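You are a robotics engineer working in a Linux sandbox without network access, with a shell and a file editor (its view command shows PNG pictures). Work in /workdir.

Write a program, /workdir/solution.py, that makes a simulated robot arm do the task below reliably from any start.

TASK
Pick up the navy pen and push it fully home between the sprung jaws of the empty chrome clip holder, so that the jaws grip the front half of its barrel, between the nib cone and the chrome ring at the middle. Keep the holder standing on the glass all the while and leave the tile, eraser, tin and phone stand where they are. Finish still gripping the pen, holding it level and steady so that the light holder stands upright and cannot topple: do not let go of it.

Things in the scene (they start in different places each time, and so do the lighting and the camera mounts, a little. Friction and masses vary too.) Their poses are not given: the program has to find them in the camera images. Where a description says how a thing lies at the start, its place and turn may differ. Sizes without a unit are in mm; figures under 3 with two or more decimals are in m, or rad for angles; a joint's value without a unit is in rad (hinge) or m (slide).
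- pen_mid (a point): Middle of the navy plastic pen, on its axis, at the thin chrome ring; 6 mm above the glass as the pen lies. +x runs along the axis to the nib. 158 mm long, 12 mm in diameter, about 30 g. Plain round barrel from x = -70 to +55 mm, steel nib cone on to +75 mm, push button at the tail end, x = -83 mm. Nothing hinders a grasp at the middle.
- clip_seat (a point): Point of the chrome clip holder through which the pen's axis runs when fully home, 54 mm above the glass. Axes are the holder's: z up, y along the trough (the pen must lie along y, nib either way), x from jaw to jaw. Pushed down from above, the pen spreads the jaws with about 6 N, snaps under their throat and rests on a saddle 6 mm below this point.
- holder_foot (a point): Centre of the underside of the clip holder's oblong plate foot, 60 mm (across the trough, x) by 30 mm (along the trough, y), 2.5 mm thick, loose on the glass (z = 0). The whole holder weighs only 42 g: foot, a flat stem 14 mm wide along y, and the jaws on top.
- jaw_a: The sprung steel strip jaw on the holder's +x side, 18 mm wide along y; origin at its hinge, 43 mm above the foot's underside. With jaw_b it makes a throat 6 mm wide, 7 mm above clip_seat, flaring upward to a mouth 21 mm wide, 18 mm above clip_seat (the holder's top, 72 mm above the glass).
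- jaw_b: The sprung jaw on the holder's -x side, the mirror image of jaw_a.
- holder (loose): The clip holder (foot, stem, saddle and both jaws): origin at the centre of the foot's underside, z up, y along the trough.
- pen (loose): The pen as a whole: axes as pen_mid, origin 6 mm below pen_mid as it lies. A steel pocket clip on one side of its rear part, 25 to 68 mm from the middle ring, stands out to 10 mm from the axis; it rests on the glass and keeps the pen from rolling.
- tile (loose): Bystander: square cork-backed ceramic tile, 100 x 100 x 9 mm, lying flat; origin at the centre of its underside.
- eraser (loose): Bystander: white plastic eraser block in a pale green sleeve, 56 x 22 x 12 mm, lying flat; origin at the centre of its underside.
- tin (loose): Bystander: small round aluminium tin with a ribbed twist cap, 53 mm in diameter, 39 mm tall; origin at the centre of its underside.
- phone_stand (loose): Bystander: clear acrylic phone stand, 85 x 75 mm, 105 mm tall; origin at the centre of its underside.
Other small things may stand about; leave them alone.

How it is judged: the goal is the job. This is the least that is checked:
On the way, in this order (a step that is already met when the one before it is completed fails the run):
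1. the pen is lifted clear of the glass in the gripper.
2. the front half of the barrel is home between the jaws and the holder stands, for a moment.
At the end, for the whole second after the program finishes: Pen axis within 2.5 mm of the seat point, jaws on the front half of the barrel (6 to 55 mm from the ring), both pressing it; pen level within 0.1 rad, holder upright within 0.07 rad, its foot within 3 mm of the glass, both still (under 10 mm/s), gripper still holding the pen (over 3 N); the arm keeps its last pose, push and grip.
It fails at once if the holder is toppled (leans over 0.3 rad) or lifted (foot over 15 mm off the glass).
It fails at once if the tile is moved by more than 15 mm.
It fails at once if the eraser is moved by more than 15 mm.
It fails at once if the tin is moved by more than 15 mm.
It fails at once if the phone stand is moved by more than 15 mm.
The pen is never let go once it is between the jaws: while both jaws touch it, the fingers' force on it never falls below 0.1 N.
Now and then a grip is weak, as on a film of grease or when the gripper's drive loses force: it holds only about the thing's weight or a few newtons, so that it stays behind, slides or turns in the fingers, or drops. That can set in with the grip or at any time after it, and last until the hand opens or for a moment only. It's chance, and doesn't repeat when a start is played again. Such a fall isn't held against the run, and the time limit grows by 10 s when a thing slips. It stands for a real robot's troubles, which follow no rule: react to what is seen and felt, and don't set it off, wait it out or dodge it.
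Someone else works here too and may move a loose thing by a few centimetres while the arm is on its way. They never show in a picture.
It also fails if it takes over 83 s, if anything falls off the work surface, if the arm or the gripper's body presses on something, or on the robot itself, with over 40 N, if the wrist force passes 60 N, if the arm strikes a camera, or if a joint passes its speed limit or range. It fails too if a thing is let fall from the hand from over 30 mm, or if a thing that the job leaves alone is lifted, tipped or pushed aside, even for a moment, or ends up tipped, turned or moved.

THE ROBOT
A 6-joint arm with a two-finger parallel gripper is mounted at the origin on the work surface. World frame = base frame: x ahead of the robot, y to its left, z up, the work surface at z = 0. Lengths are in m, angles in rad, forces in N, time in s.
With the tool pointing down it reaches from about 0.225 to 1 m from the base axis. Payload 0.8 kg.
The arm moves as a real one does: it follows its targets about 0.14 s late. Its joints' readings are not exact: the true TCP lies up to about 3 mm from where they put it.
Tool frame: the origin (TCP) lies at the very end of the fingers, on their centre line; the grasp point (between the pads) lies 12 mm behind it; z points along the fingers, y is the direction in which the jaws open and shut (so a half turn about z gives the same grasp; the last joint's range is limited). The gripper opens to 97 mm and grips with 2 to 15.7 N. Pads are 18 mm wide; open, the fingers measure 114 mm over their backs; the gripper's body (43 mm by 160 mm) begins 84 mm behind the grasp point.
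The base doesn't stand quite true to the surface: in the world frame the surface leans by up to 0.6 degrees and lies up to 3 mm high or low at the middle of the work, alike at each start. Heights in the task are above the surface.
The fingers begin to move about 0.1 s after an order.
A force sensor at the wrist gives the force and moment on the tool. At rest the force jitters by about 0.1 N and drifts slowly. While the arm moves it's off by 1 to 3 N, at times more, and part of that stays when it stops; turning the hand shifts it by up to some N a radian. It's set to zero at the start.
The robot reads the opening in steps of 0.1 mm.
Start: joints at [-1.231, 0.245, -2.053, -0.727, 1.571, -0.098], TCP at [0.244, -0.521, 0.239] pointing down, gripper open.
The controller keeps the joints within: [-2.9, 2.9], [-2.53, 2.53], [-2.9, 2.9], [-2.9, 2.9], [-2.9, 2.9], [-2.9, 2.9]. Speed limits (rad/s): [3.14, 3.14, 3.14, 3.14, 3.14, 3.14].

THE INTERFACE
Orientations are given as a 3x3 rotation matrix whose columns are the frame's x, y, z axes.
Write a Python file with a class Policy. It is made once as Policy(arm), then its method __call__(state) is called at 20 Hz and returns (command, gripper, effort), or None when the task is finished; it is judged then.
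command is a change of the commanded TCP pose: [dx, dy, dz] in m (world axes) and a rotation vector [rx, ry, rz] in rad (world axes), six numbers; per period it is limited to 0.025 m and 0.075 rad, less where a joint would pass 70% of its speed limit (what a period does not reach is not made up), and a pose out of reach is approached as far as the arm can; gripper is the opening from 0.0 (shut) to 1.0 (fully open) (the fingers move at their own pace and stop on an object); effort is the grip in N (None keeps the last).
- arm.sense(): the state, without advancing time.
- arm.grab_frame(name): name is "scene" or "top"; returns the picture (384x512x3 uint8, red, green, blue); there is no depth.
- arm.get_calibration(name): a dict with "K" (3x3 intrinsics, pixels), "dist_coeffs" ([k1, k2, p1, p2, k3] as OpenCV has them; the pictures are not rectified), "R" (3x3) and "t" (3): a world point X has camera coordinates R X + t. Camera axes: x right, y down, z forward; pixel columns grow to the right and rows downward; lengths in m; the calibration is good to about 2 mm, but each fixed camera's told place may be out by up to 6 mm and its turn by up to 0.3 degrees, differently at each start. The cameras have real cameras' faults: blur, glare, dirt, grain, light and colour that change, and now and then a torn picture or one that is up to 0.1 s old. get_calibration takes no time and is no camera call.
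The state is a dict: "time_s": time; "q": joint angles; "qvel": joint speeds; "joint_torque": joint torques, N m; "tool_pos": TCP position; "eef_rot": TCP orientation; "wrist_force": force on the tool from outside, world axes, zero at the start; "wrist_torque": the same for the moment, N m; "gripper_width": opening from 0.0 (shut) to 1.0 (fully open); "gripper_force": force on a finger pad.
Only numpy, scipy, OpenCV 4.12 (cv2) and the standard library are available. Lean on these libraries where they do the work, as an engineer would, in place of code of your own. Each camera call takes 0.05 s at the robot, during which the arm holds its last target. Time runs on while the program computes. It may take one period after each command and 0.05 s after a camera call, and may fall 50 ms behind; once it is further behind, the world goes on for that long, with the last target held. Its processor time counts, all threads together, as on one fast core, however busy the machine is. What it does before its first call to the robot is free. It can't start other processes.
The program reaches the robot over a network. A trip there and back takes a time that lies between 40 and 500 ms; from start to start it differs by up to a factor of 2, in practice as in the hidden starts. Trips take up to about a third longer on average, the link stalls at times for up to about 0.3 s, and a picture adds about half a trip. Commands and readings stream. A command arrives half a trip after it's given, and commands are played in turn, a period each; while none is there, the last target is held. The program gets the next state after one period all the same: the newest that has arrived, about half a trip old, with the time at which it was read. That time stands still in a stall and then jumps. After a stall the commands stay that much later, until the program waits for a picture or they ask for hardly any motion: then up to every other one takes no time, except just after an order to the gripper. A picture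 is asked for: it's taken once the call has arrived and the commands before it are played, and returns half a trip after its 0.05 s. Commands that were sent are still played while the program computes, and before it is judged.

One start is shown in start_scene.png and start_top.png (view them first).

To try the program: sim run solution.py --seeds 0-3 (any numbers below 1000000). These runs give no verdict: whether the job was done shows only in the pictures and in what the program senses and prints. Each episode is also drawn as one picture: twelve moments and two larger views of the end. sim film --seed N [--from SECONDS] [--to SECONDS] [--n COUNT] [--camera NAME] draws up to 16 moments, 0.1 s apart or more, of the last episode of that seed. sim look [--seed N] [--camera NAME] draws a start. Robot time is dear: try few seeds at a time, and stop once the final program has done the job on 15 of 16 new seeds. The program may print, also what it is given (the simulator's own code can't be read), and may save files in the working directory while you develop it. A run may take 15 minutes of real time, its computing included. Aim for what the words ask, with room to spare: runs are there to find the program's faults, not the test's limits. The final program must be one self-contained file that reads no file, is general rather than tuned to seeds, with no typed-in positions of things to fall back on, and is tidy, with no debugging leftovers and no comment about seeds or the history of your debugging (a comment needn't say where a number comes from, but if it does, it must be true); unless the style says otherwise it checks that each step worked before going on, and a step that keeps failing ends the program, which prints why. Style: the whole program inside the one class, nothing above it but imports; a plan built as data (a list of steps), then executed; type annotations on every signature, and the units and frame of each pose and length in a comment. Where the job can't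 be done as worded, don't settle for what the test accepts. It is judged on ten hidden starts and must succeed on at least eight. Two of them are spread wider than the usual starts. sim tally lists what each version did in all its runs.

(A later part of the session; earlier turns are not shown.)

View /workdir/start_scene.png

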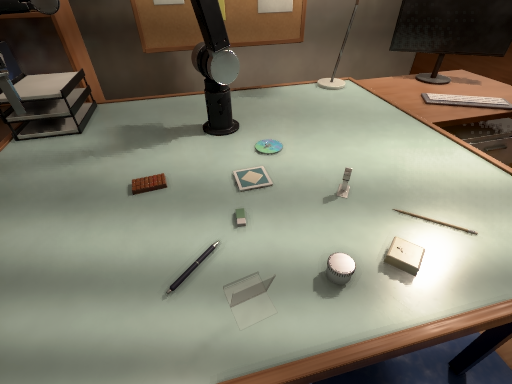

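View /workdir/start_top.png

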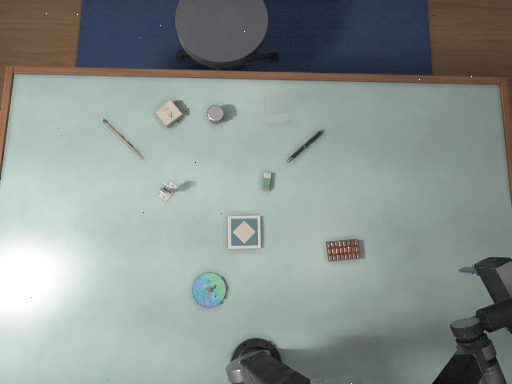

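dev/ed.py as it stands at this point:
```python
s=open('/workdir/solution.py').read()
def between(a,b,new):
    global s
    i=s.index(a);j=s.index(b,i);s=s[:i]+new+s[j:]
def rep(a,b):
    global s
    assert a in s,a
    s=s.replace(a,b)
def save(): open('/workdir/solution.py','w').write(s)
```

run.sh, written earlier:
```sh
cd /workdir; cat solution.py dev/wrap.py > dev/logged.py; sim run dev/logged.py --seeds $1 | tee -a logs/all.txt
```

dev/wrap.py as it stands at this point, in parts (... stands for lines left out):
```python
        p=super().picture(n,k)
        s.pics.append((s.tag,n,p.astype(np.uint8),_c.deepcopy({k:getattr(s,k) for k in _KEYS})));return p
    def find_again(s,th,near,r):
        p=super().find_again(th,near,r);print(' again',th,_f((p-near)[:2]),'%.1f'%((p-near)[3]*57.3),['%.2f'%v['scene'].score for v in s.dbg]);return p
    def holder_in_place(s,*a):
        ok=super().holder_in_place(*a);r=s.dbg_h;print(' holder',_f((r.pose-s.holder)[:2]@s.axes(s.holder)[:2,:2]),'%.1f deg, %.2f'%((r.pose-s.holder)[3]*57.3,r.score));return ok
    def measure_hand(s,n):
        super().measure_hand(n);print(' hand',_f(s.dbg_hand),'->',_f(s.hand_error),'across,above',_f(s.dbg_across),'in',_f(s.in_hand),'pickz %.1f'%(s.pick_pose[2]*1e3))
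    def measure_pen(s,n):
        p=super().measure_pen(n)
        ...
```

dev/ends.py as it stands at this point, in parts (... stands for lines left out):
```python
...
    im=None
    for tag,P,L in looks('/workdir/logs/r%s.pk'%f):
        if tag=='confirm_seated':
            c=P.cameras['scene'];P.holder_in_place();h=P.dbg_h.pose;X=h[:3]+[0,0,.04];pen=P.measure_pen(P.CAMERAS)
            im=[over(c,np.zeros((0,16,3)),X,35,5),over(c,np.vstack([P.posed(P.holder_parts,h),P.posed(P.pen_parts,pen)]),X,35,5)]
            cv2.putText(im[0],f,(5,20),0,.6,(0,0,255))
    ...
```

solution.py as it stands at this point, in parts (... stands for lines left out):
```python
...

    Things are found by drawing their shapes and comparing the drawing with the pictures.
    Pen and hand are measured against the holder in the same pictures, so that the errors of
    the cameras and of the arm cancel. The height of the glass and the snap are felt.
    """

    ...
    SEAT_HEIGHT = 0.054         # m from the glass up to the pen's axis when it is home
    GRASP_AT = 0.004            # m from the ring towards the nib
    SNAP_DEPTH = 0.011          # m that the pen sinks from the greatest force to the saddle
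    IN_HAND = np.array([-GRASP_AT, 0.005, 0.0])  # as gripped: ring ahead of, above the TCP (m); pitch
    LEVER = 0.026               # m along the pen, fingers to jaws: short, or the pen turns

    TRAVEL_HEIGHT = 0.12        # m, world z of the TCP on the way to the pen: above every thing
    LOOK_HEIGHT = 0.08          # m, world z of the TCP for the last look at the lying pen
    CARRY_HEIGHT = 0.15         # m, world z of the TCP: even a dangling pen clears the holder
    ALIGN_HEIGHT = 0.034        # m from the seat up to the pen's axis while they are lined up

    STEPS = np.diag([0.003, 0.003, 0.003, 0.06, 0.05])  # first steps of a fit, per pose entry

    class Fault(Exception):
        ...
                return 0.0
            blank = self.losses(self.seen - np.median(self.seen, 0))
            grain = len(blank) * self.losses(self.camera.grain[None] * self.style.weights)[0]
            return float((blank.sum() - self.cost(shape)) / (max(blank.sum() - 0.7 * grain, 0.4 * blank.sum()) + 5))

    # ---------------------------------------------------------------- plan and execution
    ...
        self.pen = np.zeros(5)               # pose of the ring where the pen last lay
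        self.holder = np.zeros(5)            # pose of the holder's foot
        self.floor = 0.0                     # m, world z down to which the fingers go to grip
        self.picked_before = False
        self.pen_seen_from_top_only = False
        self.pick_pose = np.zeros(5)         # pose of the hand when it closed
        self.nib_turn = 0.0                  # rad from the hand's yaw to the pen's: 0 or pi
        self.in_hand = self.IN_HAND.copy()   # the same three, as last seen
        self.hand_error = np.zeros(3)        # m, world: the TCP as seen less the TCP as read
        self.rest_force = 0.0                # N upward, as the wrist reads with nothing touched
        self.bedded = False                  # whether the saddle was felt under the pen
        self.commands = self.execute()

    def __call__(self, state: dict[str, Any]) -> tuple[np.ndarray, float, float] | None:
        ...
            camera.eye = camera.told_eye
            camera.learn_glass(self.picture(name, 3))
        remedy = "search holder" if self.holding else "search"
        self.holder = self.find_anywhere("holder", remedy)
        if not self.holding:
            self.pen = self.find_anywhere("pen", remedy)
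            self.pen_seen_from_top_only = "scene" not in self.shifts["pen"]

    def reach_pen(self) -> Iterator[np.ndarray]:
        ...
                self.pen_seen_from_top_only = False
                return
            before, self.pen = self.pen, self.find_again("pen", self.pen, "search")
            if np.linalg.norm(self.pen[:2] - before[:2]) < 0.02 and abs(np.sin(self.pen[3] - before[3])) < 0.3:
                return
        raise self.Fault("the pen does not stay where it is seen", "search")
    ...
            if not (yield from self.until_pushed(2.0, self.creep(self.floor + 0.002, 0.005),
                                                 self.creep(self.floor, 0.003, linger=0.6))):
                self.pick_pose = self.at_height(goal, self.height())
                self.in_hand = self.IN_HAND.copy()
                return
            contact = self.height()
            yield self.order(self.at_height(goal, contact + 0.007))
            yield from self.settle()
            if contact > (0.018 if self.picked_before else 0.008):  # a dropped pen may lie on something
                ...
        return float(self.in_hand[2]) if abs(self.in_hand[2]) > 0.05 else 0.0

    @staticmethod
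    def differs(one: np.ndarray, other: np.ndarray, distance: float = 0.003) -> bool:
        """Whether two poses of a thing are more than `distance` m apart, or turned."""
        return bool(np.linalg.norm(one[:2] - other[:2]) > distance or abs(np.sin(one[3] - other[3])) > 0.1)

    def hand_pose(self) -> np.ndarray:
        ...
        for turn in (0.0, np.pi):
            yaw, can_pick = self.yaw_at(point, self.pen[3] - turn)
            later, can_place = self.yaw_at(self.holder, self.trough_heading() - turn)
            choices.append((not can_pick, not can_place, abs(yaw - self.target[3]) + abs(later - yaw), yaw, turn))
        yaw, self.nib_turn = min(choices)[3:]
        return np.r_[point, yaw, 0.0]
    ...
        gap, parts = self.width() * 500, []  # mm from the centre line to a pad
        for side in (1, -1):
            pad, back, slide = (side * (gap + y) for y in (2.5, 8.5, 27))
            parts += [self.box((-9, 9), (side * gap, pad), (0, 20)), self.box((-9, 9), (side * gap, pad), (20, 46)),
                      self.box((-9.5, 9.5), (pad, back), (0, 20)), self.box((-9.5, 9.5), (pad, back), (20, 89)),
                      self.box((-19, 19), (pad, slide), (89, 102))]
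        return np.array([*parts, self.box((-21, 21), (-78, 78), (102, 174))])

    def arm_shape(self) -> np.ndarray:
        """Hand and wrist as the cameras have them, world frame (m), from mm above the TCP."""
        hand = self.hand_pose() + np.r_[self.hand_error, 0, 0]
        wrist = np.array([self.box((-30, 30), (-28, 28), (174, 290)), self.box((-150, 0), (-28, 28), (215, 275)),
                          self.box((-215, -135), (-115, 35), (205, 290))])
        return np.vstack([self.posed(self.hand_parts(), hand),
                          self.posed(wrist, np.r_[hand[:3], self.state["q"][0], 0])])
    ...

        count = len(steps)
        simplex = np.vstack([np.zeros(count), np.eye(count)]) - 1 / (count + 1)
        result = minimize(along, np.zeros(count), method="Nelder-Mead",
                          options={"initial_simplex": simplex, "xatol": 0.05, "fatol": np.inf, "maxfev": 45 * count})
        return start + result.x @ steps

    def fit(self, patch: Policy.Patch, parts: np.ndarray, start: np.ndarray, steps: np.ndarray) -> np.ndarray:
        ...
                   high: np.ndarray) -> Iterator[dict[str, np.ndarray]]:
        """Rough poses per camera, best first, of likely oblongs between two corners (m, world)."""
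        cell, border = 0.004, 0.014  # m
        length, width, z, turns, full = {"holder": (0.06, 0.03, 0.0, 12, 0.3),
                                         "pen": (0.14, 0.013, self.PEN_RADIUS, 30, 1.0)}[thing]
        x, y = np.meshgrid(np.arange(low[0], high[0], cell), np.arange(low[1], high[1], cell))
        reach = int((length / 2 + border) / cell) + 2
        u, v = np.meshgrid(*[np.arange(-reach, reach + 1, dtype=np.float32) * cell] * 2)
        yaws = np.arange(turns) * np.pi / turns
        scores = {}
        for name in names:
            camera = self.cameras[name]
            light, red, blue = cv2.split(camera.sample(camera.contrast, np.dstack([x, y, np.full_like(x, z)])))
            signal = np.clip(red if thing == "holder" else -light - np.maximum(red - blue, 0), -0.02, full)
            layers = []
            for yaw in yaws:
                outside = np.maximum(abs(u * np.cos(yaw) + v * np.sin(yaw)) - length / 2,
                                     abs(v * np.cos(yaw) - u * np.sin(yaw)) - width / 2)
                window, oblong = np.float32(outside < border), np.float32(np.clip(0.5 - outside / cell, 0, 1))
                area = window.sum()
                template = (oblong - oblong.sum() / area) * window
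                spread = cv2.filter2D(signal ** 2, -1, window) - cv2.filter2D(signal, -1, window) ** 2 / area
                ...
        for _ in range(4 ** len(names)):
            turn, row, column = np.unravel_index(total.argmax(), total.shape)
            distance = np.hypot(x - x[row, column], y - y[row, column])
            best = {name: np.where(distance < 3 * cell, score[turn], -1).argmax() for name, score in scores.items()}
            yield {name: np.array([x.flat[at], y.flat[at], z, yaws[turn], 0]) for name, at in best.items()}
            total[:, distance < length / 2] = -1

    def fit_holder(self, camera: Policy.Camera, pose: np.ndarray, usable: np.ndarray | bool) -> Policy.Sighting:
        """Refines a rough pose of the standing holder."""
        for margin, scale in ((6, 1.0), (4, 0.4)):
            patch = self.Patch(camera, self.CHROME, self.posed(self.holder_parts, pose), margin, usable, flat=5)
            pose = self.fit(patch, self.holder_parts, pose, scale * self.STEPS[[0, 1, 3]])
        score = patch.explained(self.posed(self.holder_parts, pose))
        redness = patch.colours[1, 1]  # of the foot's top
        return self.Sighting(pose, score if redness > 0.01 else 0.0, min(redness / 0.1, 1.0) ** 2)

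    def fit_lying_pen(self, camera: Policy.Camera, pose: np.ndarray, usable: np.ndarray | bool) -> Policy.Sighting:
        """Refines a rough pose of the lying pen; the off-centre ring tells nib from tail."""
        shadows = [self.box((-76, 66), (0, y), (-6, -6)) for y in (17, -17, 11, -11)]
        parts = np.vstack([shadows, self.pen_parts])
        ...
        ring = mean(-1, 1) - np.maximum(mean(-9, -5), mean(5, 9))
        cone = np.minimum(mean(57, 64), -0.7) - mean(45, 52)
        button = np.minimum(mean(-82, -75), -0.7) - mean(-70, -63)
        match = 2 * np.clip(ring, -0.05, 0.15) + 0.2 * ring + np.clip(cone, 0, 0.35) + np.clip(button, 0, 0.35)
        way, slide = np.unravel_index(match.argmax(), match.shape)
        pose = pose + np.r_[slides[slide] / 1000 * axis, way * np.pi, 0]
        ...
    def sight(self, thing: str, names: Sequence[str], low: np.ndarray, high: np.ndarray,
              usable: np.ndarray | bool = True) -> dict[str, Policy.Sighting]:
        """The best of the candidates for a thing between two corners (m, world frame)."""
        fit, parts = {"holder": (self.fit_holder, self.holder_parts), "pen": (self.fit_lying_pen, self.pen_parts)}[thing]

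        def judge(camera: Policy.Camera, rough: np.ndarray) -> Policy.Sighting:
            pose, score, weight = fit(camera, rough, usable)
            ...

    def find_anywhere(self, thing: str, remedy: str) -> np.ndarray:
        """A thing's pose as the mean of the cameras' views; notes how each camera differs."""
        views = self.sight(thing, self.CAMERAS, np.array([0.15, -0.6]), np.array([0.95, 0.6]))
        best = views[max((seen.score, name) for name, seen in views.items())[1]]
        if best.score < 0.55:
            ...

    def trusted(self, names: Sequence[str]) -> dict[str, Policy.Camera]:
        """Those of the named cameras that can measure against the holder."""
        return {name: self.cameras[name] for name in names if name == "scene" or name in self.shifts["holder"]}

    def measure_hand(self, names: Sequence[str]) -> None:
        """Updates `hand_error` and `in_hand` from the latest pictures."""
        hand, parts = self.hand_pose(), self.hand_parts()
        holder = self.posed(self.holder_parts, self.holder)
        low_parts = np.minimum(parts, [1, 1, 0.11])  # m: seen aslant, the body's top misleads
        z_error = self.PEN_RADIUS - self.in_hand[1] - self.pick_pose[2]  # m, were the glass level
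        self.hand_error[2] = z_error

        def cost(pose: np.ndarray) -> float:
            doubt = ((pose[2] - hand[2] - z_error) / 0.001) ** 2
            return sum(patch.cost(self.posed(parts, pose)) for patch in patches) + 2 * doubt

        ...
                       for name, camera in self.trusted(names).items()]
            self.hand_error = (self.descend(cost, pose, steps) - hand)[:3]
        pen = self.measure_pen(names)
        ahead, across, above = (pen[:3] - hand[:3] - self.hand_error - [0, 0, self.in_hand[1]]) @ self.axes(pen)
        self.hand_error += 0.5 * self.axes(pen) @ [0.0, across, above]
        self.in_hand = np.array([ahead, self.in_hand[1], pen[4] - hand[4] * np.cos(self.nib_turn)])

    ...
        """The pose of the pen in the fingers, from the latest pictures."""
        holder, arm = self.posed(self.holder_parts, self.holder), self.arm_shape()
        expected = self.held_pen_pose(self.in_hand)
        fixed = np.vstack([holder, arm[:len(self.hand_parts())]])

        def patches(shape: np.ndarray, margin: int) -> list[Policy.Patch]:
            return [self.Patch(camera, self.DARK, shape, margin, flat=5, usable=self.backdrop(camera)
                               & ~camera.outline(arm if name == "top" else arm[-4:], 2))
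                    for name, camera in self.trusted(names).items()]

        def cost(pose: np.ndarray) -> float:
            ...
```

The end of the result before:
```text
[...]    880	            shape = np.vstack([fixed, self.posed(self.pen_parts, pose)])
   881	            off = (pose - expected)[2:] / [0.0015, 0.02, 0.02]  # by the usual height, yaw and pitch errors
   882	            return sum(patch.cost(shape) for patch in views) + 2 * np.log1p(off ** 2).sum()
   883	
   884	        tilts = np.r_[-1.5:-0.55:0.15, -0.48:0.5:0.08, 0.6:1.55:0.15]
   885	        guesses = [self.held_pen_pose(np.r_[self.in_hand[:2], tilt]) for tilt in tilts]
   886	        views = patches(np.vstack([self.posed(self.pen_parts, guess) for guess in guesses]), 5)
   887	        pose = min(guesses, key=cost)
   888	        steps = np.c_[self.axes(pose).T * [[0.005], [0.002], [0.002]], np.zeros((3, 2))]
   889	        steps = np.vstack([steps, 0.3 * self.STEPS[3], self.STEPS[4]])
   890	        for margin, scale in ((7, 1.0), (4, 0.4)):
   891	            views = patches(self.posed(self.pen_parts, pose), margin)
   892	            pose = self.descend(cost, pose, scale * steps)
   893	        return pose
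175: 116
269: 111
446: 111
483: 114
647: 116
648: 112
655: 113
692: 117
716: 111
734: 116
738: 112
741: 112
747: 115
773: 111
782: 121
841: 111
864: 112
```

```bash
cd /workdir/dev; python3 - <<'E'
from ed import *
rep("the cameras and of the arm cancel. The height of the glass and the snap are felt.","the cameras and of the arm cancel. The snap and the saddle are felt at the wrist.")
rep('''    IN_HAND = np.array([-GRASP_AT, 0.005, 0.0])  # as gripped: ring ahead of, above the TCP (m); pitch
    LEVER = 0.026               # m along the pen, fingers to jaws: short, or the pen turns
''','''    LEVER = 0.026               # m along the pen, fingers to jaws: short, or the pen turns
    # How the pen sits when gripped: its ring ahead of and above the TCP (m), and its pitch (rad).
    IN_HAND = np.array([-GRASP_AT, 0.005, 0.0])
''')
rep("# the same three, as last seen","# how the pen sits, as last seen (m, m, rad)")
rep("        self.picked_before = False\n","        self.glass_z = 0.0                   # m, world z of the glass as the arm reads it\n        self.picked_before = False\n")
rep('''                self.in_hand = self.IN_HAND.copy()
                return
''','''                self.in_hand = self.IN_HAND.copy()
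                if self.floor < 0.005:  # any higher, the pen lies on something
                    self.glass_z = self.height() + self.IN_HAND[1] - self.PEN_RADIUS
                return
''')
rep('''        z_error = self.PEN_RADIUS - self.in_hand[1] - self.pick_pose[2]  # m, were the glass level
        self.hand_error[2] = z_error
''','''        self.hand_error[2] = -self.glass_z
''')
rep("(pose[2] - hand[2] - z_error)","(pose[2] - hand[2] + self.glass_z)")
rep('''        self.holder = self.find_anywhere("holder", remedy)
''','''        self.holder = self.find_anywhere("holder", remedy)
        if "scene" not in self.shifts["holder"]:
            raise self.Fault("the scene camera does not show the holder", remedy)
''')
rep('''for name in names if name == "scene" or name in self.shifts''','''for name in names if name in self.shifts''')
rep('''    def differs(one: np.ndarray, other: np.ndarray, distance: float = 0.003) -> bool:
        """Whether two poses of a thing are more than `distance` m apart, or turned."""
''','''    def differs(one: np.ndarray, other: np.ndarray) -> bool:
        """Whether two poses of a thing differ by more than a fit's scatter."""
''')
rep("> distance or","> 0.002 or")
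rep('''            return float((blank.sum() - self.cost(shape)) / (max(blank.sum() - 0.7 * grain, 0.4 * blank.sum()) + 5))''','''            total = float(blank.sum())
            return (total - self.cost(shape)) / (max(total - 0.7 * grain, 0.4 * total) + 5)''')
rep('''        result = minimize(along, np.zeros(count), method="Nelder-Mead",
                          options={"initial_simplex": simplex, "xatol": 0.05, "fatol": np.inf, "maxfev": 45 * count})
        return start + result.x @ steps''','''        options = {"initial_simplex": simplex, "xatol": 0.05, "fatol": np.inf, "maxfev": 45 * count}
        return start + minimize(along, np.zeros(count), method="Nelder-Mead", options=options).x @ steps''')
rep('''        length, width, z, turns, full = {''','''        # Length, width and height of the oblong (m), yaws tried, and contrast that counts as full.
        length, width, z, turns, full = {''')
rep('''            light, red, blue = cv2.split(camera.sample(camera.contrast, np.dstack([x, y, np.full_like(x, z)])))
''','''            light, red, blue = cv2.split(camera.sample(camera.contrast, grid))
''')
rep('''        reach = int((length''','''        grid = np.dstack([x, y, np.full_like(x, z)])
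        reach = int((length''')
rep('''                window, oblong = np.float32(outside < border), np.float32(np.clip(0.5 - outside / cell, 0, 1))
''','''                window = np.float32(outside < border)
                oblong = np.float32(np.clip(0.5 - outside / cell, 0, 1))
''')
rep('''            best = {name: np.where(distance < 3 * cell, score[turn], -1).argmax() for name, score in scores.items()}''','''            best = {name: np.where(distance < 3 * cell, scores[name][turn], -1).argmax() for name in names}''')
rep("def fit_holder(self, camera: Policy.Camera, pose: np.ndarray, usable","def fit_holder(self, camera: Policy.Camera, pose: np.ndarray,\n                   usable")
rep("def fit_lying_pen(self, camera: Policy.Camera, pose: np.ndarray, usable","def fit_lying_pen(self, camera: Policy.Camera, pose: np.ndarray,\n                      usable")
rep('''            patch = self.Patch(camera, self.CHROME, self.posed(self.holder_parts, pose), margin, usable, flat=5)
''','''            shape = self.posed(self.holder_parts, pose)
            patch = self.Patch(camera, self.CHROME, shape, margin, usable, flat=self.FOOT_PARTS)
''')
rep('''            return [self.Patch(camera, self.DARK, shape, margin, flat=5, usable=self.backdrop(camera)
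                               & ~camera.outline(arm if name == "top" else arm[-4:], 2))
''','''            return [self.Patch(camera, self.DARK, shape, margin,
                               self.backdrop(camera) & ~camera.outline(hiding[name], 2), self.FOOT_PARTS)
''')
rep('''        fixed = np.vstack([holder, arm[:len(self.hand_parts())]])
''','''        body = len(self.hand_parts()) - 1  # index in `arm`: fingers before it, wrist after it
        fixed, hiding = np.vstack([holder, arm[:body + 1]]), {"top": arm, "scene": arm[body:]}
''')
rep("    STEPS = np.diag","    FOOT_PARTS = 5              # the holder's first parts, foot to stem, are drawn first\n    STEPS = np.diag")
rep('''        match = 2 * np.clip(ring, -0.05, 0.15) + 0.2 * ring + np.clip(cone, 0, 0.35) + np.clip(button, 0, 0.35)''','''        match = 2 * np.clip(ring, -0.05, 0.15) + 0.2 * ring + np.clip([cone, button], 0, 0.35).sum(0)''')
rep('''(self.fit_holder, self.holder_parts), "pen"''','''(self.fit_holder, self.holder_parts),
                      "pen"''')
rep('''        ahead, across, above = (pen[:3] - hand[:3] - self.hand_error - [0, 0, self.in_hand[1]]) @ self.axes(pen)
''','''        grip = hand[:3] + self.hand_error + [0, 0, self.in_hand[1]]  # m, world: between the pads
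        ahead, across, above = (pen[:3] - grip) @ self.axes(pen)
''')
rep('''            if np.linalg.norm(self.pen[:2] - before[:2]) < 0.02 and abs(np.sin(self.pen[3] - before[3])) < 0.3:''','''            if np.linalg.norm(self.pen[:2] - before[:2]) < 0.02 and np.cos(self.pen[3] - before[3]) > 0.95:''')
rep('''            choices.append((not can_pick, not can_place, abs(yaw - self.target[3]) + abs(later - yaw), yaw, turn))''','''            travel = abs(yaw - self.target[3]) + abs(later - yaw)
            choices.append((not can_pick, not can_place, travel, yaw, turn))''')
rep('''            parts += [self.box((-9, 9), (side * gap, pad), (0, 20)), self.box((-9, 9), (side * gap, pad), (20, 46)),
                      self.box((-9.5, 9.5), (pad, back), (0, 20)), self.box((-9.5, 9.5), (pad, back), (20, 89)),
                      self.box((-19, 19), (pad, slide), (89, 102))]''','''            parts += [self.box((-9, 9), (side * gap, pad), z) for z in ((0, 20), (20, 46))]
            parts += [self.box((-9.5, 9.5), (pad, back), z) for z in ((0, 20), (20, 89))]
            parts.append(self.box((-19, 19), (pad, slide), (89, 102)))''')
rep("(174, 290)), self.box((-150","(174, 290)),\n                          self.box((-150")
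rep('''        views = self.sight(thing, self.CAMERAS, np.array([0.15, -0.6]), np.array([0.95, 0.6]))''','''        views = self.sight(thing, self.CAMERAS, *self.WORK_AREA)''')
rep("    TRAVEL_HEIGHT =","    WORK_AREA = np.array([[0.15, -0.6], [0.95, 0.6]])  # m, world (x, y): corners of what is searched\n    TRAVEL_HEIGHT =")
save()
w=open('wrap.py').read()
w=w.replace(",['%.2f'%v['scene'].score for v in s.dbg]",",'%.2f'%s.sc").replace("r=s.dbg_h;","r=s.lastfit;")
w=w.replace("_f(s.dbg_hand),'->',","").replace("'across,above',_f(s.dbg_across),","")
w=w.replace("    def measure_hand(","""    def fit_holder(s,*a):
        s.lastfit=s.dbg_h=super().fit_holder(*a);return s.lastfit
    def sight(s,th,names,*a):
        v=super().sight(th,names,*a);s.sc=v['scene'].score
        if len(names)>1: print(' survey',th,_f(v['top'].pose[:2]),_f((v['top'].pose-v['scene'].pose)[:2]),'%.1f deg'%((v['top'].pose-v['scene'].pose)[3]*57.3),'%.2f/%.2f'%(v['top'].score,s.sc))
        return v
    def measure_hand(""")
open('wrap.py','w').write(w)
o=open('ends.py').read().replace("P.holder_in_place();h=P.dbg_h.pose;","h=P.holder;");open('ends.py','w').write(o)
E
awk 'length>110{print FNR": "length}' ../solution.py; sed -n 238,520p ../solution.py; sh run.sh 12-19
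```

```text
455: 111
            except self.Fault as fault:
                failures[step] += 1
                if fault.remedy is None or failures[step] >= self.TRIES:
                    print(f"giving up at {step.__name__}: {fault}")
                    return
                print(f"{self.state['time_s']:.1f} s, {step.__name__}: {fault}; next: {fault.remedy}")
                steps = deque(self.remedies[fault.remedy])
        print("done: the pen is home and held")

    # ---------------------------------------------------------------- steps

    def survey(self) -> Iterator[np.ndarray]:
        """Finds the holder, and the pen unless it is in the hand, over the whole work area."""
        yield from self.pause(0.05)
        for name, camera in self.cameras.items():
            camera.eye = camera.told_eye
            camera.learn_glass(self.picture(name, 3))
        remedy = "search holder" if self.holding else "search"
        self.holder = self.find_anywhere("holder", remedy)
        if "scene" not in self.shifts["holder"]:
            raise self.Fault("the scene camera does not show the holder", remedy)
        if not self.holding:
            self.pen = self.find_anywhere("pen", remedy)
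            self.pen_seen_from_top_only = "scene" not in self.shifts["pen"]

    def reach_pen(self) -> Iterator[np.ndarray]:
        """Brings the open hand over the pen, following it if it has been moved."""
        self.opening = self.PICK_OPENING
        for _ in range(self.TRIES):
            goal = self.grasp_pose()
            if np.linalg.norm(goal[:2] - self.target[:2]) > 0.02:
                yield from self.move(self.at_height(goal, self.TRAVEL_HEIGHT))
            yield from self.move(self.at_height(goal, self.LOOK_HEIGHT), speed=0.15)
            yield from self.settle()
            if self.pen_seen_from_top_only:  # the hand now hides it; a miss is caught by feel
                self.pen_seen_from_top_only = False
                return
            before, self.pen = self.pen, self.find_again("pen", self.pen, "search")
            if np.linalg.norm(self.pen[:2] - before[:2]) < 0.02 and np.cos(self.pen[3] - before[3]) > 0.95:
                return
        raise self.Fault("the pen does not stay where it is seen", "search")

    def lower_fingers(self) -> Iterator[np.ndarray]:
        """Lowers the fingers about the pen to the glass, stopping short if they touch early."""
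        goal = self.grasp_pose()
        along, across, _ = np.abs((self.holder[:3] - goal[:3]) @ self.axes(goal))
        if along < 0.022 and across < 0.042:
            raise self.Fault("the pen lies too close to the holder to be gripped", None)
        yield from self.move(self.at_height(goal, 0.016), speed=0.08)
        yield from self.settle()
        for _ in range(self.TRIES):
            yield from self.zero_force()
            if not (yield from self.until_pushed(2.0, self.creep(self.floor + 0.002, 0.005),
                                                 self.creep(self.floor, 0.003, linger=0.6))):
                self.pick_pose = self.at_height(goal, self.height())
                self.in_hand = self.IN_HAND.copy()
                if self.floor < 0.005:  # any higher, the pen lies on something
                    self.glass_z = self.height() + self.IN_HAND[1] - self.PEN_RADIUS
                return
            contact = self.height()
            yield self.order(self.at_height(goal, contact + 0.007))
            yield from self.settle()
            if contact > (0.018 if self.picked_before else 0.008):  # a dropped pen may lie on something
                break
            self.floor = contact
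        raise self.Fault("a finger came down on something", "pick again")

    def grip_pen(self) -> Iterator[np.ndarray]:
        """Shuts the fingers, gently at first so as not to flick the pen away."""
        while self.opening > 0:
            self.opening = max(0.0, self.opening - 0.003)
            yield np.zeros(6)
        yield from self.pause(0.3)
        yield from self.until_still("gripper_width", 0.003)
        if abs(self.width() - 2 * self.PEN_RADIUS) > 0.002:
            self.floor -= 0.002
            raise self.Fault(f"the fingers shut to {self.width() * 1000:.1f} mm", "pick again")
        self.check_grip("pick again")
        self.holding = self.picked_before = True

    def lift_pen(self) -> Iterator[np.ndarray]:
        yield from self.move(self.at_height(self.target, self.CARRY_HEIGHT), speed=0.15)
        self.check_grip("regrip")

    def carry_to_holder(self) -> Iterator[np.ndarray]:
        """From high above the holder, checks where it now stands and how the pen is held."""
        yield from self.move(self.at_height(self.seat_pose(0.0), self.CARRY_HEIGHT))
        yield from self.settle()
        self.holder = self.find_again("holder", self.holder, "search holder")
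        self.measure_hand(["scene"])
        if not self.pen_sits_well():  # a single frame may be torn
            self.in_hand = self.IN_HAND.copy()
            self.look("holder", ["scene"], 3)
            self.measure_hand(["scene"])
        self.check_held_pen()

    def line_up(self) -> Iterator[np.ndarray]:
        """Just above the jaws, measures pen and hand in both cameras and corrects the aim."""
        for _ in range(self.TRIES):
            goal = self.seat_pose(self.ALIGN_HEIGHT)
            if np.linalg.norm(goal[:2] - self.target[:2]) > 0.01:
                yield from self.move(self.at_height(goal, self.target[2]))
            yield from self.move(goal, speed=0.1)
            yield from self.settle()
            self.look("holder", self.CAMERAS, 3)
            if not self.holder_in_place():
                raise self.Fault("the holder is not where it was", "place again")
            self.measure_hand(self.CAMERAS)
            self.check_held_pen()
            if np.linalg.norm(self.seat_pose(self.ALIGN_HEIGHT)[:3] - goal[:3]) < 0.009:
                return
        raise self.Fault("the pen does not line up with the jaws", "place again")

    def press_home(self) -> Iterator[np.ndarray]:
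        """Presses until the force has risen at the throat, fallen, and risen on the saddle."""
        seat_z = self.seat_pose(0.0)[2]  # m, world z of the TCP with the pen home
        yield from self.move(self.seat_pose(0.022), speed=0.025)
        yield from self.pause(0.6)
        yield from self.zero_force()
        forces, peak, peak_z = deque([0.0] * 3, maxlen=3), 0.0, seat_z
        self.bedded = False
        for command in self.creep(seat_z - 0.003, 0.006, linger=0.4):
            yield command
            forces.append(self.push())
            force, above = np.mean(forces), self.height() - seat_z
            if force > peak:
                peak, peak_z = force, self.height()
            if above > 0.009:
                self.check_grip("regrip")
            if peak < 1.2 and above < 0.008:
                raise self.Fault("the pen gives way or misses the jaws", "regrip")
            if force > 12:
                return
            if peak > 1.5 and force < 0.6 * peak and self.height() < peak_z - 0.001:
                self.bedded = yield from self.bed_down(peak_z - self.SNAP_DEPTH, 0.004)
                return

    def confirm_seated(self) -> Iterator[np.ndarray]:
        """Looks at the result, and levels the pen if it has turned in the fingers.

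        A pen in the jaws would take the holder up with it, so the hand is withdrawn only
        when neither the feel nor the pictures say that it is in.
        """
        seat = self.holder[:3] + [0, 0, self.SEAT_HEIGHT]
        misread = self.in_hand[2] - self.true_tilt()  # rad, the fit's own error from this side
        inside = False
        for _ in range(self.TRIES):
            yield from self.settle()
            self.look("holder", self.CAMERAS, 3)
            pen = self.measure_pen(self.CAMERAS)
            along, _, above = (pen[:3] - seat) @ self.axes(pen)
            pitch = pen[4] - misread
            felt = self.bedded and pitch < 0.25
            inside = inside or felt or (above < 0.007 and self.holder_in_place(0.007))
            if not inside:
                raise self.Fault("the pen did not go into the jaws", "regrip")
            if not 0.008 < -along < 0.052:
                raise self.Fault("the jaws are not on the front half of the barrel", None)
            if abs(pitch) < 0.06 and (self.bedded or abs(above) < 0.002):
                break
            yield from self.level_pen(seat, pitch, above)
        else:
            raise self.Fault("the pen does not stay level", None)
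        if self.state["gripper_force"] < 3.0:
            raise self.Fault("the pen is home but the grip is too weak", None)

    def withdraw(self) -> Iterator[np.ndarray]:
        """Rises straight up, slowly until clear of the jaws."""
        if self.target[2] < 0.08:
            yield from self.move(self.at_height(self.target, 0.08), speed=0.04)
        yield from self.move(self.at_height(self.target, self.CARRY_HEIGHT))

    def lay_pen_down(self) -> Iterator[np.ndarray]:
        """Puts the pen back where it was picked up; a tilted pen levels out on the glass."""
        drop_z = self.pick_pose[2] + 0.004  # m, world z of the TCP when the hand opens
        yield from self.move(self.at_height(self.pick_pose, self.CARRY_HEIGHT))
        yield from self.move(self.at_height(self.pick_pose, drop_z + 0.06), speed=0.15)
        yield from self.zero_force()
        yield from self.until_pushed(8.0, self.creep(drop_z, 0.04, linger=0.5))

    def release(self) -> Iterator[np.ndarray]:
        """Opens the hand and takes it up clear of whatever lies on the glass."""
        self.holding, self.opening = False, self.PICK_OPENING
        self.floor = min(self.floor, 0.002)
        yield from self.pause(0.5)
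        yield from self.move(self.at_height(self.target, max(self.target[2], self.LOOK_HEIGHT)))

    def park(self) -> Iterator[np.ndarray]:
        yield from self.move(self.at_height(self.target, max(self.target[2], self.CARRY_HEIGHT)))
        yield from self.move(self.home)
        yield from self.settle()

    # ---------------------------------------------------------------- checks and goals

    def width(self) -> float:
        """The opening between the pads, m."""
        return self.state["gripper_width"] * self.FULL_OPENING

    def height(self) -> float:
        """World z of the TCP as read, m."""
        return float(self.state["tool_pos"][2])

    def push(self) -> float:
        """The upward force on the hand since it was last zeroed, N."""
        return float(self.state["wrist_force"][2] - self.rest_force)

    def check_grip(self, remedy: str) -> None:
        if self.state["gripper_force"] < 0.6 * self.GRIP:
            raise self.Fault(f"the grip is only {self.state['gripper_force']:.1f} N", remedy)

    def pen_sits_well(self) -> bool:
        slide, _, pitch = self.in_hand - self.IN_HAND
        return abs(slide) < 0.018 and abs(pitch) < 0.1

    def check_held_pen(self) -> None:
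        if not self.pen_sits_well():
            slide, _, pitch = self.in_hand - self.IN_HAND
            raise self.Fault(f"the pen is held {slide * 1000:.0f} mm off and {pitch:.2f} rad aslant", "regrip")
        self.check_grip("regrip")

    def true_tilt(self) -> float:
        """The pen's pitch in the fingers, rad; none if that is within a fit's scatter."""
        return float(self.in_hand[2]) if abs(self.in_hand[2]) > 0.05 else 0.0

    @staticmethod
    def differs(one: np.ndarray, other: np.ndarray) -> bool:
        """Whether two poses of a thing differ by more than a fit's scatter."""
        return bool(np.linalg.norm(one[:2] - other[:2]) > 0.002 or abs(np.sin(one[3] - other[3])) > 0.1)

    def hand_pose(self) -> np.ndarray:
        """The hand's pose as the arm reads it, with the yaw that the last joint really has."""
        x_axis, q = self.state["eef_rot"][:, 0], self.state["q"]
        yaw = self.nearest(np.arctan2(x_axis[1], x_axis[0]), q[0] - q[5])
        return np.r_[self.state["tool_pos"], yaw, np.arcsin(x_axis[2])]

    def yaw_at(self, point: np.ndarray, yaw: float) -> tuple[float, bool]:
        """The hand's yaw unwound for a point (m, world), and whether the wrist can take it."""
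        bearing = np.arctan2(point[1], point[0])
        yaw = self.nearest(yaw, bearing)
        return yaw, abs(yaw - bearing) < self.WRIST_RANGE

    def trough_heading(self) -> float:
        """The way along the trough (rad, world) in which the scene camera sees the jaws
        in front of the fingers, if the nib points that way."""
        towards = self.cameras["scene"].told_eye - self.holder[:3]
        return self.nearest(self.holder[3] + np.pi / 2, np.arctan2(towards[1], towards[0]), np.pi)

    def grasp_pose(self) -> np.ndarray:
        """The hand's pose for gripping the lying pen; also settles `nib_turn`."""
        point = self.pen[:3] + self.GRASP_AT * self.axes(self.pen)[:, 0]
        choices = []
        for turn in (0.0, np.pi):
            yaw, can_pick = self.yaw_at(point, self.pen[3] - turn)
            later, can_place = self.yaw_at(self.holder, self.trough_heading() - turn)
            travel = abs(yaw - self.target[3]) + abs(later - yaw)
            choices.append((not can_pick, not can_place, travel, yaw, turn))
        yaw, self.nib_turn = min(choices)[3:]
        return np.r_[point, yaw, 0.0]

    def seat_pose(self, above: float) -> np.ndarray:
        """The hand's pose that holds the pen level along the trough, `above` m over the seat."""
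        seat = self.holder[:3] + [0, 0, self.SEAT_HEIGHT + above]
        yaw, possible = self.yaw_at(seat, self.trough_heading() - self.nib_turn)
        if not possible:
            yaw, _ = self.yaw_at(seat, yaw + np.pi)
        lever = max(self.LEVER, self.in_hand[0] + 0.02)  # m: the jaws keep well off the ring
        pen_axes = self.axes(np.r_[seat, yaw + self.nib_turn, 0.0])
        point = seat - pen_axes @ [lever, 0.0, self.in_hand[1]] - self.hand_error
        return np.r_[point, yaw, -self.true_tilt() * np.cos(self.nib_turn)]

    # ---------------------------------------------------------------- motion

    def order(self, pose: np.ndarray) -> np.ndarray:
        """The command that takes the ordered pose of the hand to `pose`."""
        turn = Rotation.from_matrix(self.axes(pose) @ self.axes(self.target).T).as_rotvec()
        command, self.target = np.r_[pose[:3] - self.target[:3], turn], pose
        return command

    def move(self, goal: np.ndarray, speed: float = 0.28) -> Iterator[np.ndarray]:
        """Moves the hand smoothly and straight to a pose, at a mean `speed` in m/s."""
        start, change = self.target, goal - self.target
        swing = np.arctan2(goal[1], goal[0]) - np.arctan2(start[1], start[0])  # rad, of the base
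        seconds = max(np.linalg.norm(change[:3]) / speed, abs(change[3]) / 0.9,
seed 12: ran (36.33 s, 1.88 s of it while the program computed)
  peaks (forces smoothed over 0.04 s; joint_speed as a share of its limit): {'wrist_N': 4.62, 'joint_speed': 0.59}
  printed:
    log 17971266
     survey holder [415.7 330.2] [-13.4   9.5] -1.8 deg 0.72/0.78
     survey pen [ 559.9 -178.2] [-8.3  2.1] -0.9 deg 0.97/0.88
     again pen [0. 0.] 0.0 0.65
     again holder [0. 0.] 0.0 0.77
     hand [11.6 -6.6  0.7] in [-3.1  5.  12.5] pickz 0.8
     holder [0.8 0. ] -0.6 deg, 0.76
     hand [ 8.4 -4.9  0.6] in [-3.4  5.  10.9] pickz 0.8
     seated [-20.   -3.8  -4.5] pitch -0.010 True
     holder [1.2 0.9] 2.1 deg, 0.56
    done: the pen is home and held
    surve@0.0 reach@4.0 lower@7.6 grip_@13.5 lift_@14.7 carry@15.8 line_@20.2 press@25.3 confi@31.0
     peak 3.1 N at 9.1; end 3.2 N at -1.1; Fxy [-0.7  0.2] grip 15.699728429317474 holder [422.3 325.5] 168
seed 13: ran (60.37 s, 2.12 s of it while the program computed)
  peaks (forces smoothed over 0.04 s; joint_speed as a share of its limit): {'wrist_N': 7.38, 'joint_speed': 0.33}; upsets: ['pen was moved 32 mm at 5.8 s']
  printed:
    log 17971272
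     survey holder [597.9 151.4] [4.3 4. ] -1.6 deg 0.68/0.85
     survey pen [ 496.  -122.2] [3.7 0.2] 0.9 deg 0.99/0.93
     again pen [-17.4 -26.5] -0.4 0.91
     again pen [0. 0.] 0.0 0.91
    19.6 s, grip_pen: the grip is only 8.8 N; next: pick again
     again pen [0. 0.] 0.0 0.95
     again holder [0. 0.] 0.0 0.88
     hand [-0.2  0.1 -0.4] in [-1.6  5.   7.3] pickz 0.8
     holder [-0.5  0.1] 1.7 deg, 0.87
     hand [-0.5  0.9 -0.3] in [-1.1  5.   9.3] pickz 0.8
     seated [-30.1  -2.3   4.2] pitch 0.114 True
     holder [-1.7 -0.4] 2.7 deg, 0.75
     seated [-28.   -1.3   1.2] pitch -0.013 False
     holder [-1.7  0.6] 1.5 deg, 0.72
    done: the pen is home and held
    surve@0.0 reach@4.3 lower@12.1 grip_@18.3 relea@19.6 reach@20.4 lower@22.7 grip_@28.7 lift_@30.0 carry@31.1 line_@35.6 press@41.2 confi@47.3
     peak 3.5 N at 11.0; end 4.6 N at 1.7; Fxy [-0.2  0.5] grip 15.700041353702545 holder [595.8 149.4] 37
seed 14: ran (36.67 s, 1.88 s of it while the program computed)
  peaks (forces smoothed over 0.04 s; joint_speed as a share of its limit): {'wrist_N': 4.9, 'joint_speed': 0.56}
  printed:
    log 17971292
     survey holder [636.5 313.2] [-0.7  3. ] -0.6 deg 0.84/1.01
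     survey pen [ 659.9 -146.7] [-4.7  2.3] -0.3 deg 0.98/0.89
     again pen [0. 0.] 0.0 0.84
     again holder [0. 0.] 0.0 1.03
     hand [-3.6  1.9 -0.3] in [-0.4  5.   8.5] pickz 0.8
     holder [-0.6  0.1] -0.1 deg, 0.91
     hand [-2.6  1.5  0.3] in [-0.1  5.   1.9] pickz 0.8
     seated [-26.2  -0.3  -0.6] pitch 0.014 True
     holder [-0.1  0.7] 2.1 deg, 0.74
    done: the pen is home and held
    surve@0.0 reach@3.9 lower@7.9 grip_@13.8 lift_@15.0 carry@16.0 line_@20.3 press@25.1 confi@31.3
     peak 3.1 N at 10.9; end 4.1 N at -0.8; Fxy [-0.6 -0.2] grip 15.691561996936798 holder [636.9 311.7] 147
seed 15: ran (34.8 s, 2.0 s of it while the program computed)
  peaks (forces smoothed over 0.04 s; joint_speed as a share of its limit): {'wrist_N': 3.76, 'joint_speed': 0.33}
  printed:
    log 17971387
     survey holder [ 482.7 -286.4] [-5.6  0.6] -0.1 deg 0.78/0.77
     survey pen [504.3 288.9] [-8.1  6.8] 0.5 deg 0.92/0.72
     again pen [0. 0.] 0.0 0.72
     again holder [0. 0.] 0.0 0.78
     hand [ 2.   1.7 -0.2] in [-7.4  5.   8.6] pickz 0.8
     holder [-0.4  0. ] 0.9 deg, 0.74
     hand [ 0.3  0.9 -0.7] in [-8.1  5.  11.7] pickz 0.8
     seated [-35.5  -0.4  -0.4] pitch 0.018 True
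     holder [ 0.4 -0.2] -1.5 deg, 0.73
    done: the pen is home and held
    surve@0.0 reach@3.4 lower@8.4 grip_@14.3 lift_@15.5 carry@16.6 line_@20.0 press@24.1 confi@30.1
     peak 3.4 N at 10.0; end 2.5 N at -1.4; Fxy [-0.6  0.1] grip 15.69702833890915 holder [ 485.5 -286.8] 44
seed 16: ran (37.13 s, 2.04 s of it while the program computed)
  peaks (forces smoothed over 0.04 s; joint_speed as a share of its limit): {'wrist_N': 4.61, 'joint_speed': 0.57}; upsets: ['pen was moved 20 mm at 5.7 s']
  printed:
    log 18001776
     survey holder [611.3 123.6] [-12.7  -5.7] -1.3 deg 0.74/0.74
     survey pen [ 444.7 -221.2] [-16.7 -10.6] -0.3 deg 0.87/0.86
     again pen [18.3 -4.6] 0.1 0.76
     again holder [0. 0.] 0.0 0.75
     hand [ 4.4 -6.8 -0.4] in [-2.1  5.   1.3] pickz 0.7
     holder [ 0.6 -0.5] -0.4 deg, 0.72
     hand [ 2.7 -5.  -0.5] in [-1.3  5.  -9.6] pickz 0.7
     seated [-26.8  -0.1  -0.7] pitch -0.006 True
     holder [-0.8 -0.4] 0.8 deg, 0.68
    done: the pen is home and held
    surve@0.0 reach@4.3 lower@9.7 grip_@15.7 lift_@16.9 carry@18.0 line_@21.0 press@25.7 confi@31.7
     peak 3.5 N at 11.0; end 3.3 N at -0.0; Fxy [-0.8 -0.3] grip 15.673775374889374 holder [617.7 126.5] 11
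seed 17: ran (35.26 s, 3.55 s of it while the program computed)
  peaks (forces smoothed over 0.04 s; joint_speed as a share of its limit): {'wrist_N': 3.55, 'joint_speed': 0.33}
  printed:
    log 18002803
     survey holder [ 428.4 -186.3] [-14.1   6.3] 0.9 deg 0.86/0.34
     survey pen [536.2 306.4] [-12.7   8.2] 0.6 deg 0.91/0.76
     again pen [0. 0.] 0.0 0.75
     again holder [0. 0.] 0.0 0.59
     hand [-1.   3.   0.2] in [-4.3  5.   9.8] pickz 0.8
     holder [ 0.3 -0.1] -0.3 deg, 0.80
     hand [-0.4  3.3  1.7] in [-4.4  5.   4.6] pickz 0.8
     seated [-33.2   0.7   0.9] pitch 0.008 True
     holder [-1.6  0.2] 0.7 deg, 0.79
    done: the pen is home and held
    surve@0.0 reach@4.8 lower@9.6 grip_@15.4 lift_@16.7 carry@17.7 line_@21.0 press@24.9 confi@30.7
     peak 3.3 N at 12.3; end 2.3 N at 0.7; Fxy [-0.3 -0.1] grip 15.670997500419617 holder [ 435.4 -189.4] 68
seed 18: ran (39.86 s, 2.13 s of it while the program computed)
  peaks (forces smoothed over 0.04 s; joint_speed as a share of its limit): {'wrist_N': 5.25, 'joint_speed': 0.44}; upsets: ['pen was moved 35 mm at 5.8 s']
  printed:
    log 18002813
     survey holder [497.6 332.9] [-9.7  4.5] -0.4 deg 0.87/0.91
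     survey pen [ 607.9 -244.5] [-8.2 -1.2] -0.2 deg 0.98/0.86
     again pen [29.9 15.7] 0.4 0.92
     again pen [0. 0.] 0.0 0.93
     again holder [0. 0.] 0.0 0.90
     hand [ 7.  -3.8  0.1] in [-0.9  5.  -1. ] pickz 0.8
     holder [0.1 0.2] 0.5 deg, 0.89
     hand [ 4.9 -3.9  0.4] in [-0.4  5.  -5.6] pickz 0.8
     seated [-26.9   0.5  -0.6] pitch 0.023 True
     holder [ 0.1 -0.4] -0.9 deg, 0.83
    done: the pen is home and held
    surve@0.0 reach@4.3 lower@11.3 grip_@17.2 lift_@18.5 carry@19.5 line_@23.9 press@28.6 confi@34.7
     peak 3.6 N at 9.4; end 4.6 N at -1.3; Fxy [-0.1 -0.3] grip 15.69828987121582 holder [502.5 330.7] 134
seed 19: ran (33.25 s, 1.61 s of it while the program computed)
  peaks (forces smoothed over 0.04 s; joint_speed as a share of its limit): {'wrist_N': 4.72, 'joint_speed': 0.56}
  printed:
    log 18026182
     survey holder [531.8 310.2] [4.1 3.1] 1.0 deg 0.85/0.85
     survey pen [ 421.5 -276.2] [4.4 4.4] -0.2 deg 0.90/0.90
     again pen [0. 0.] 0.0 0.87
     again holder [0. 0.] 0.0 0.84
     hand [-0.5  2.1 -0.7] in [1.2 5.  3.2] pickz 0.8
     holder [ 0.1 -0.1] -0.7 deg, 0.80
     hand [0.5 1.2 0. ] in [1.4 5.  0.8] pickz 0.8
     seated [-24.7  -0.9  -0.6] pitch 0.021 True
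     holder [0.2 0.2] -2.0 deg, 0.60
    done: the pen is home and held
    surve@0.0 reach@3.4 lower@6.6 grip_@12.4 lift_@13.7 carry@14.8 line_@18.5 press@22.9 confi@28.5
     peak 3.7 N at 10.8; end 3.2 N at 0.1; Fxy [-0.7  0.1] grip 15.699412822723389 holder [529.8 308.6] 170
seed 12 drawn, picture: /workdir/pics/film_53_12.png
seed 13 drawn, picture: /workdir/pics/film_53_13.png
seed 14 drawn, picture: /workdir/pics/film_53_14.png
seed 15 drawn, picture: /workdir/pics/film_53_15.png
seed 16 drawn, picture: /workdir/pics/film_53_16.png
seed 17 drawn, picture: /workdir/pics/film_53_17.png
seed 18 drawn, picture: /workdir/pics/film_53_18.png
seed 19 drawn, picture: /workdir/pics/film_53_19.png
8 run
```

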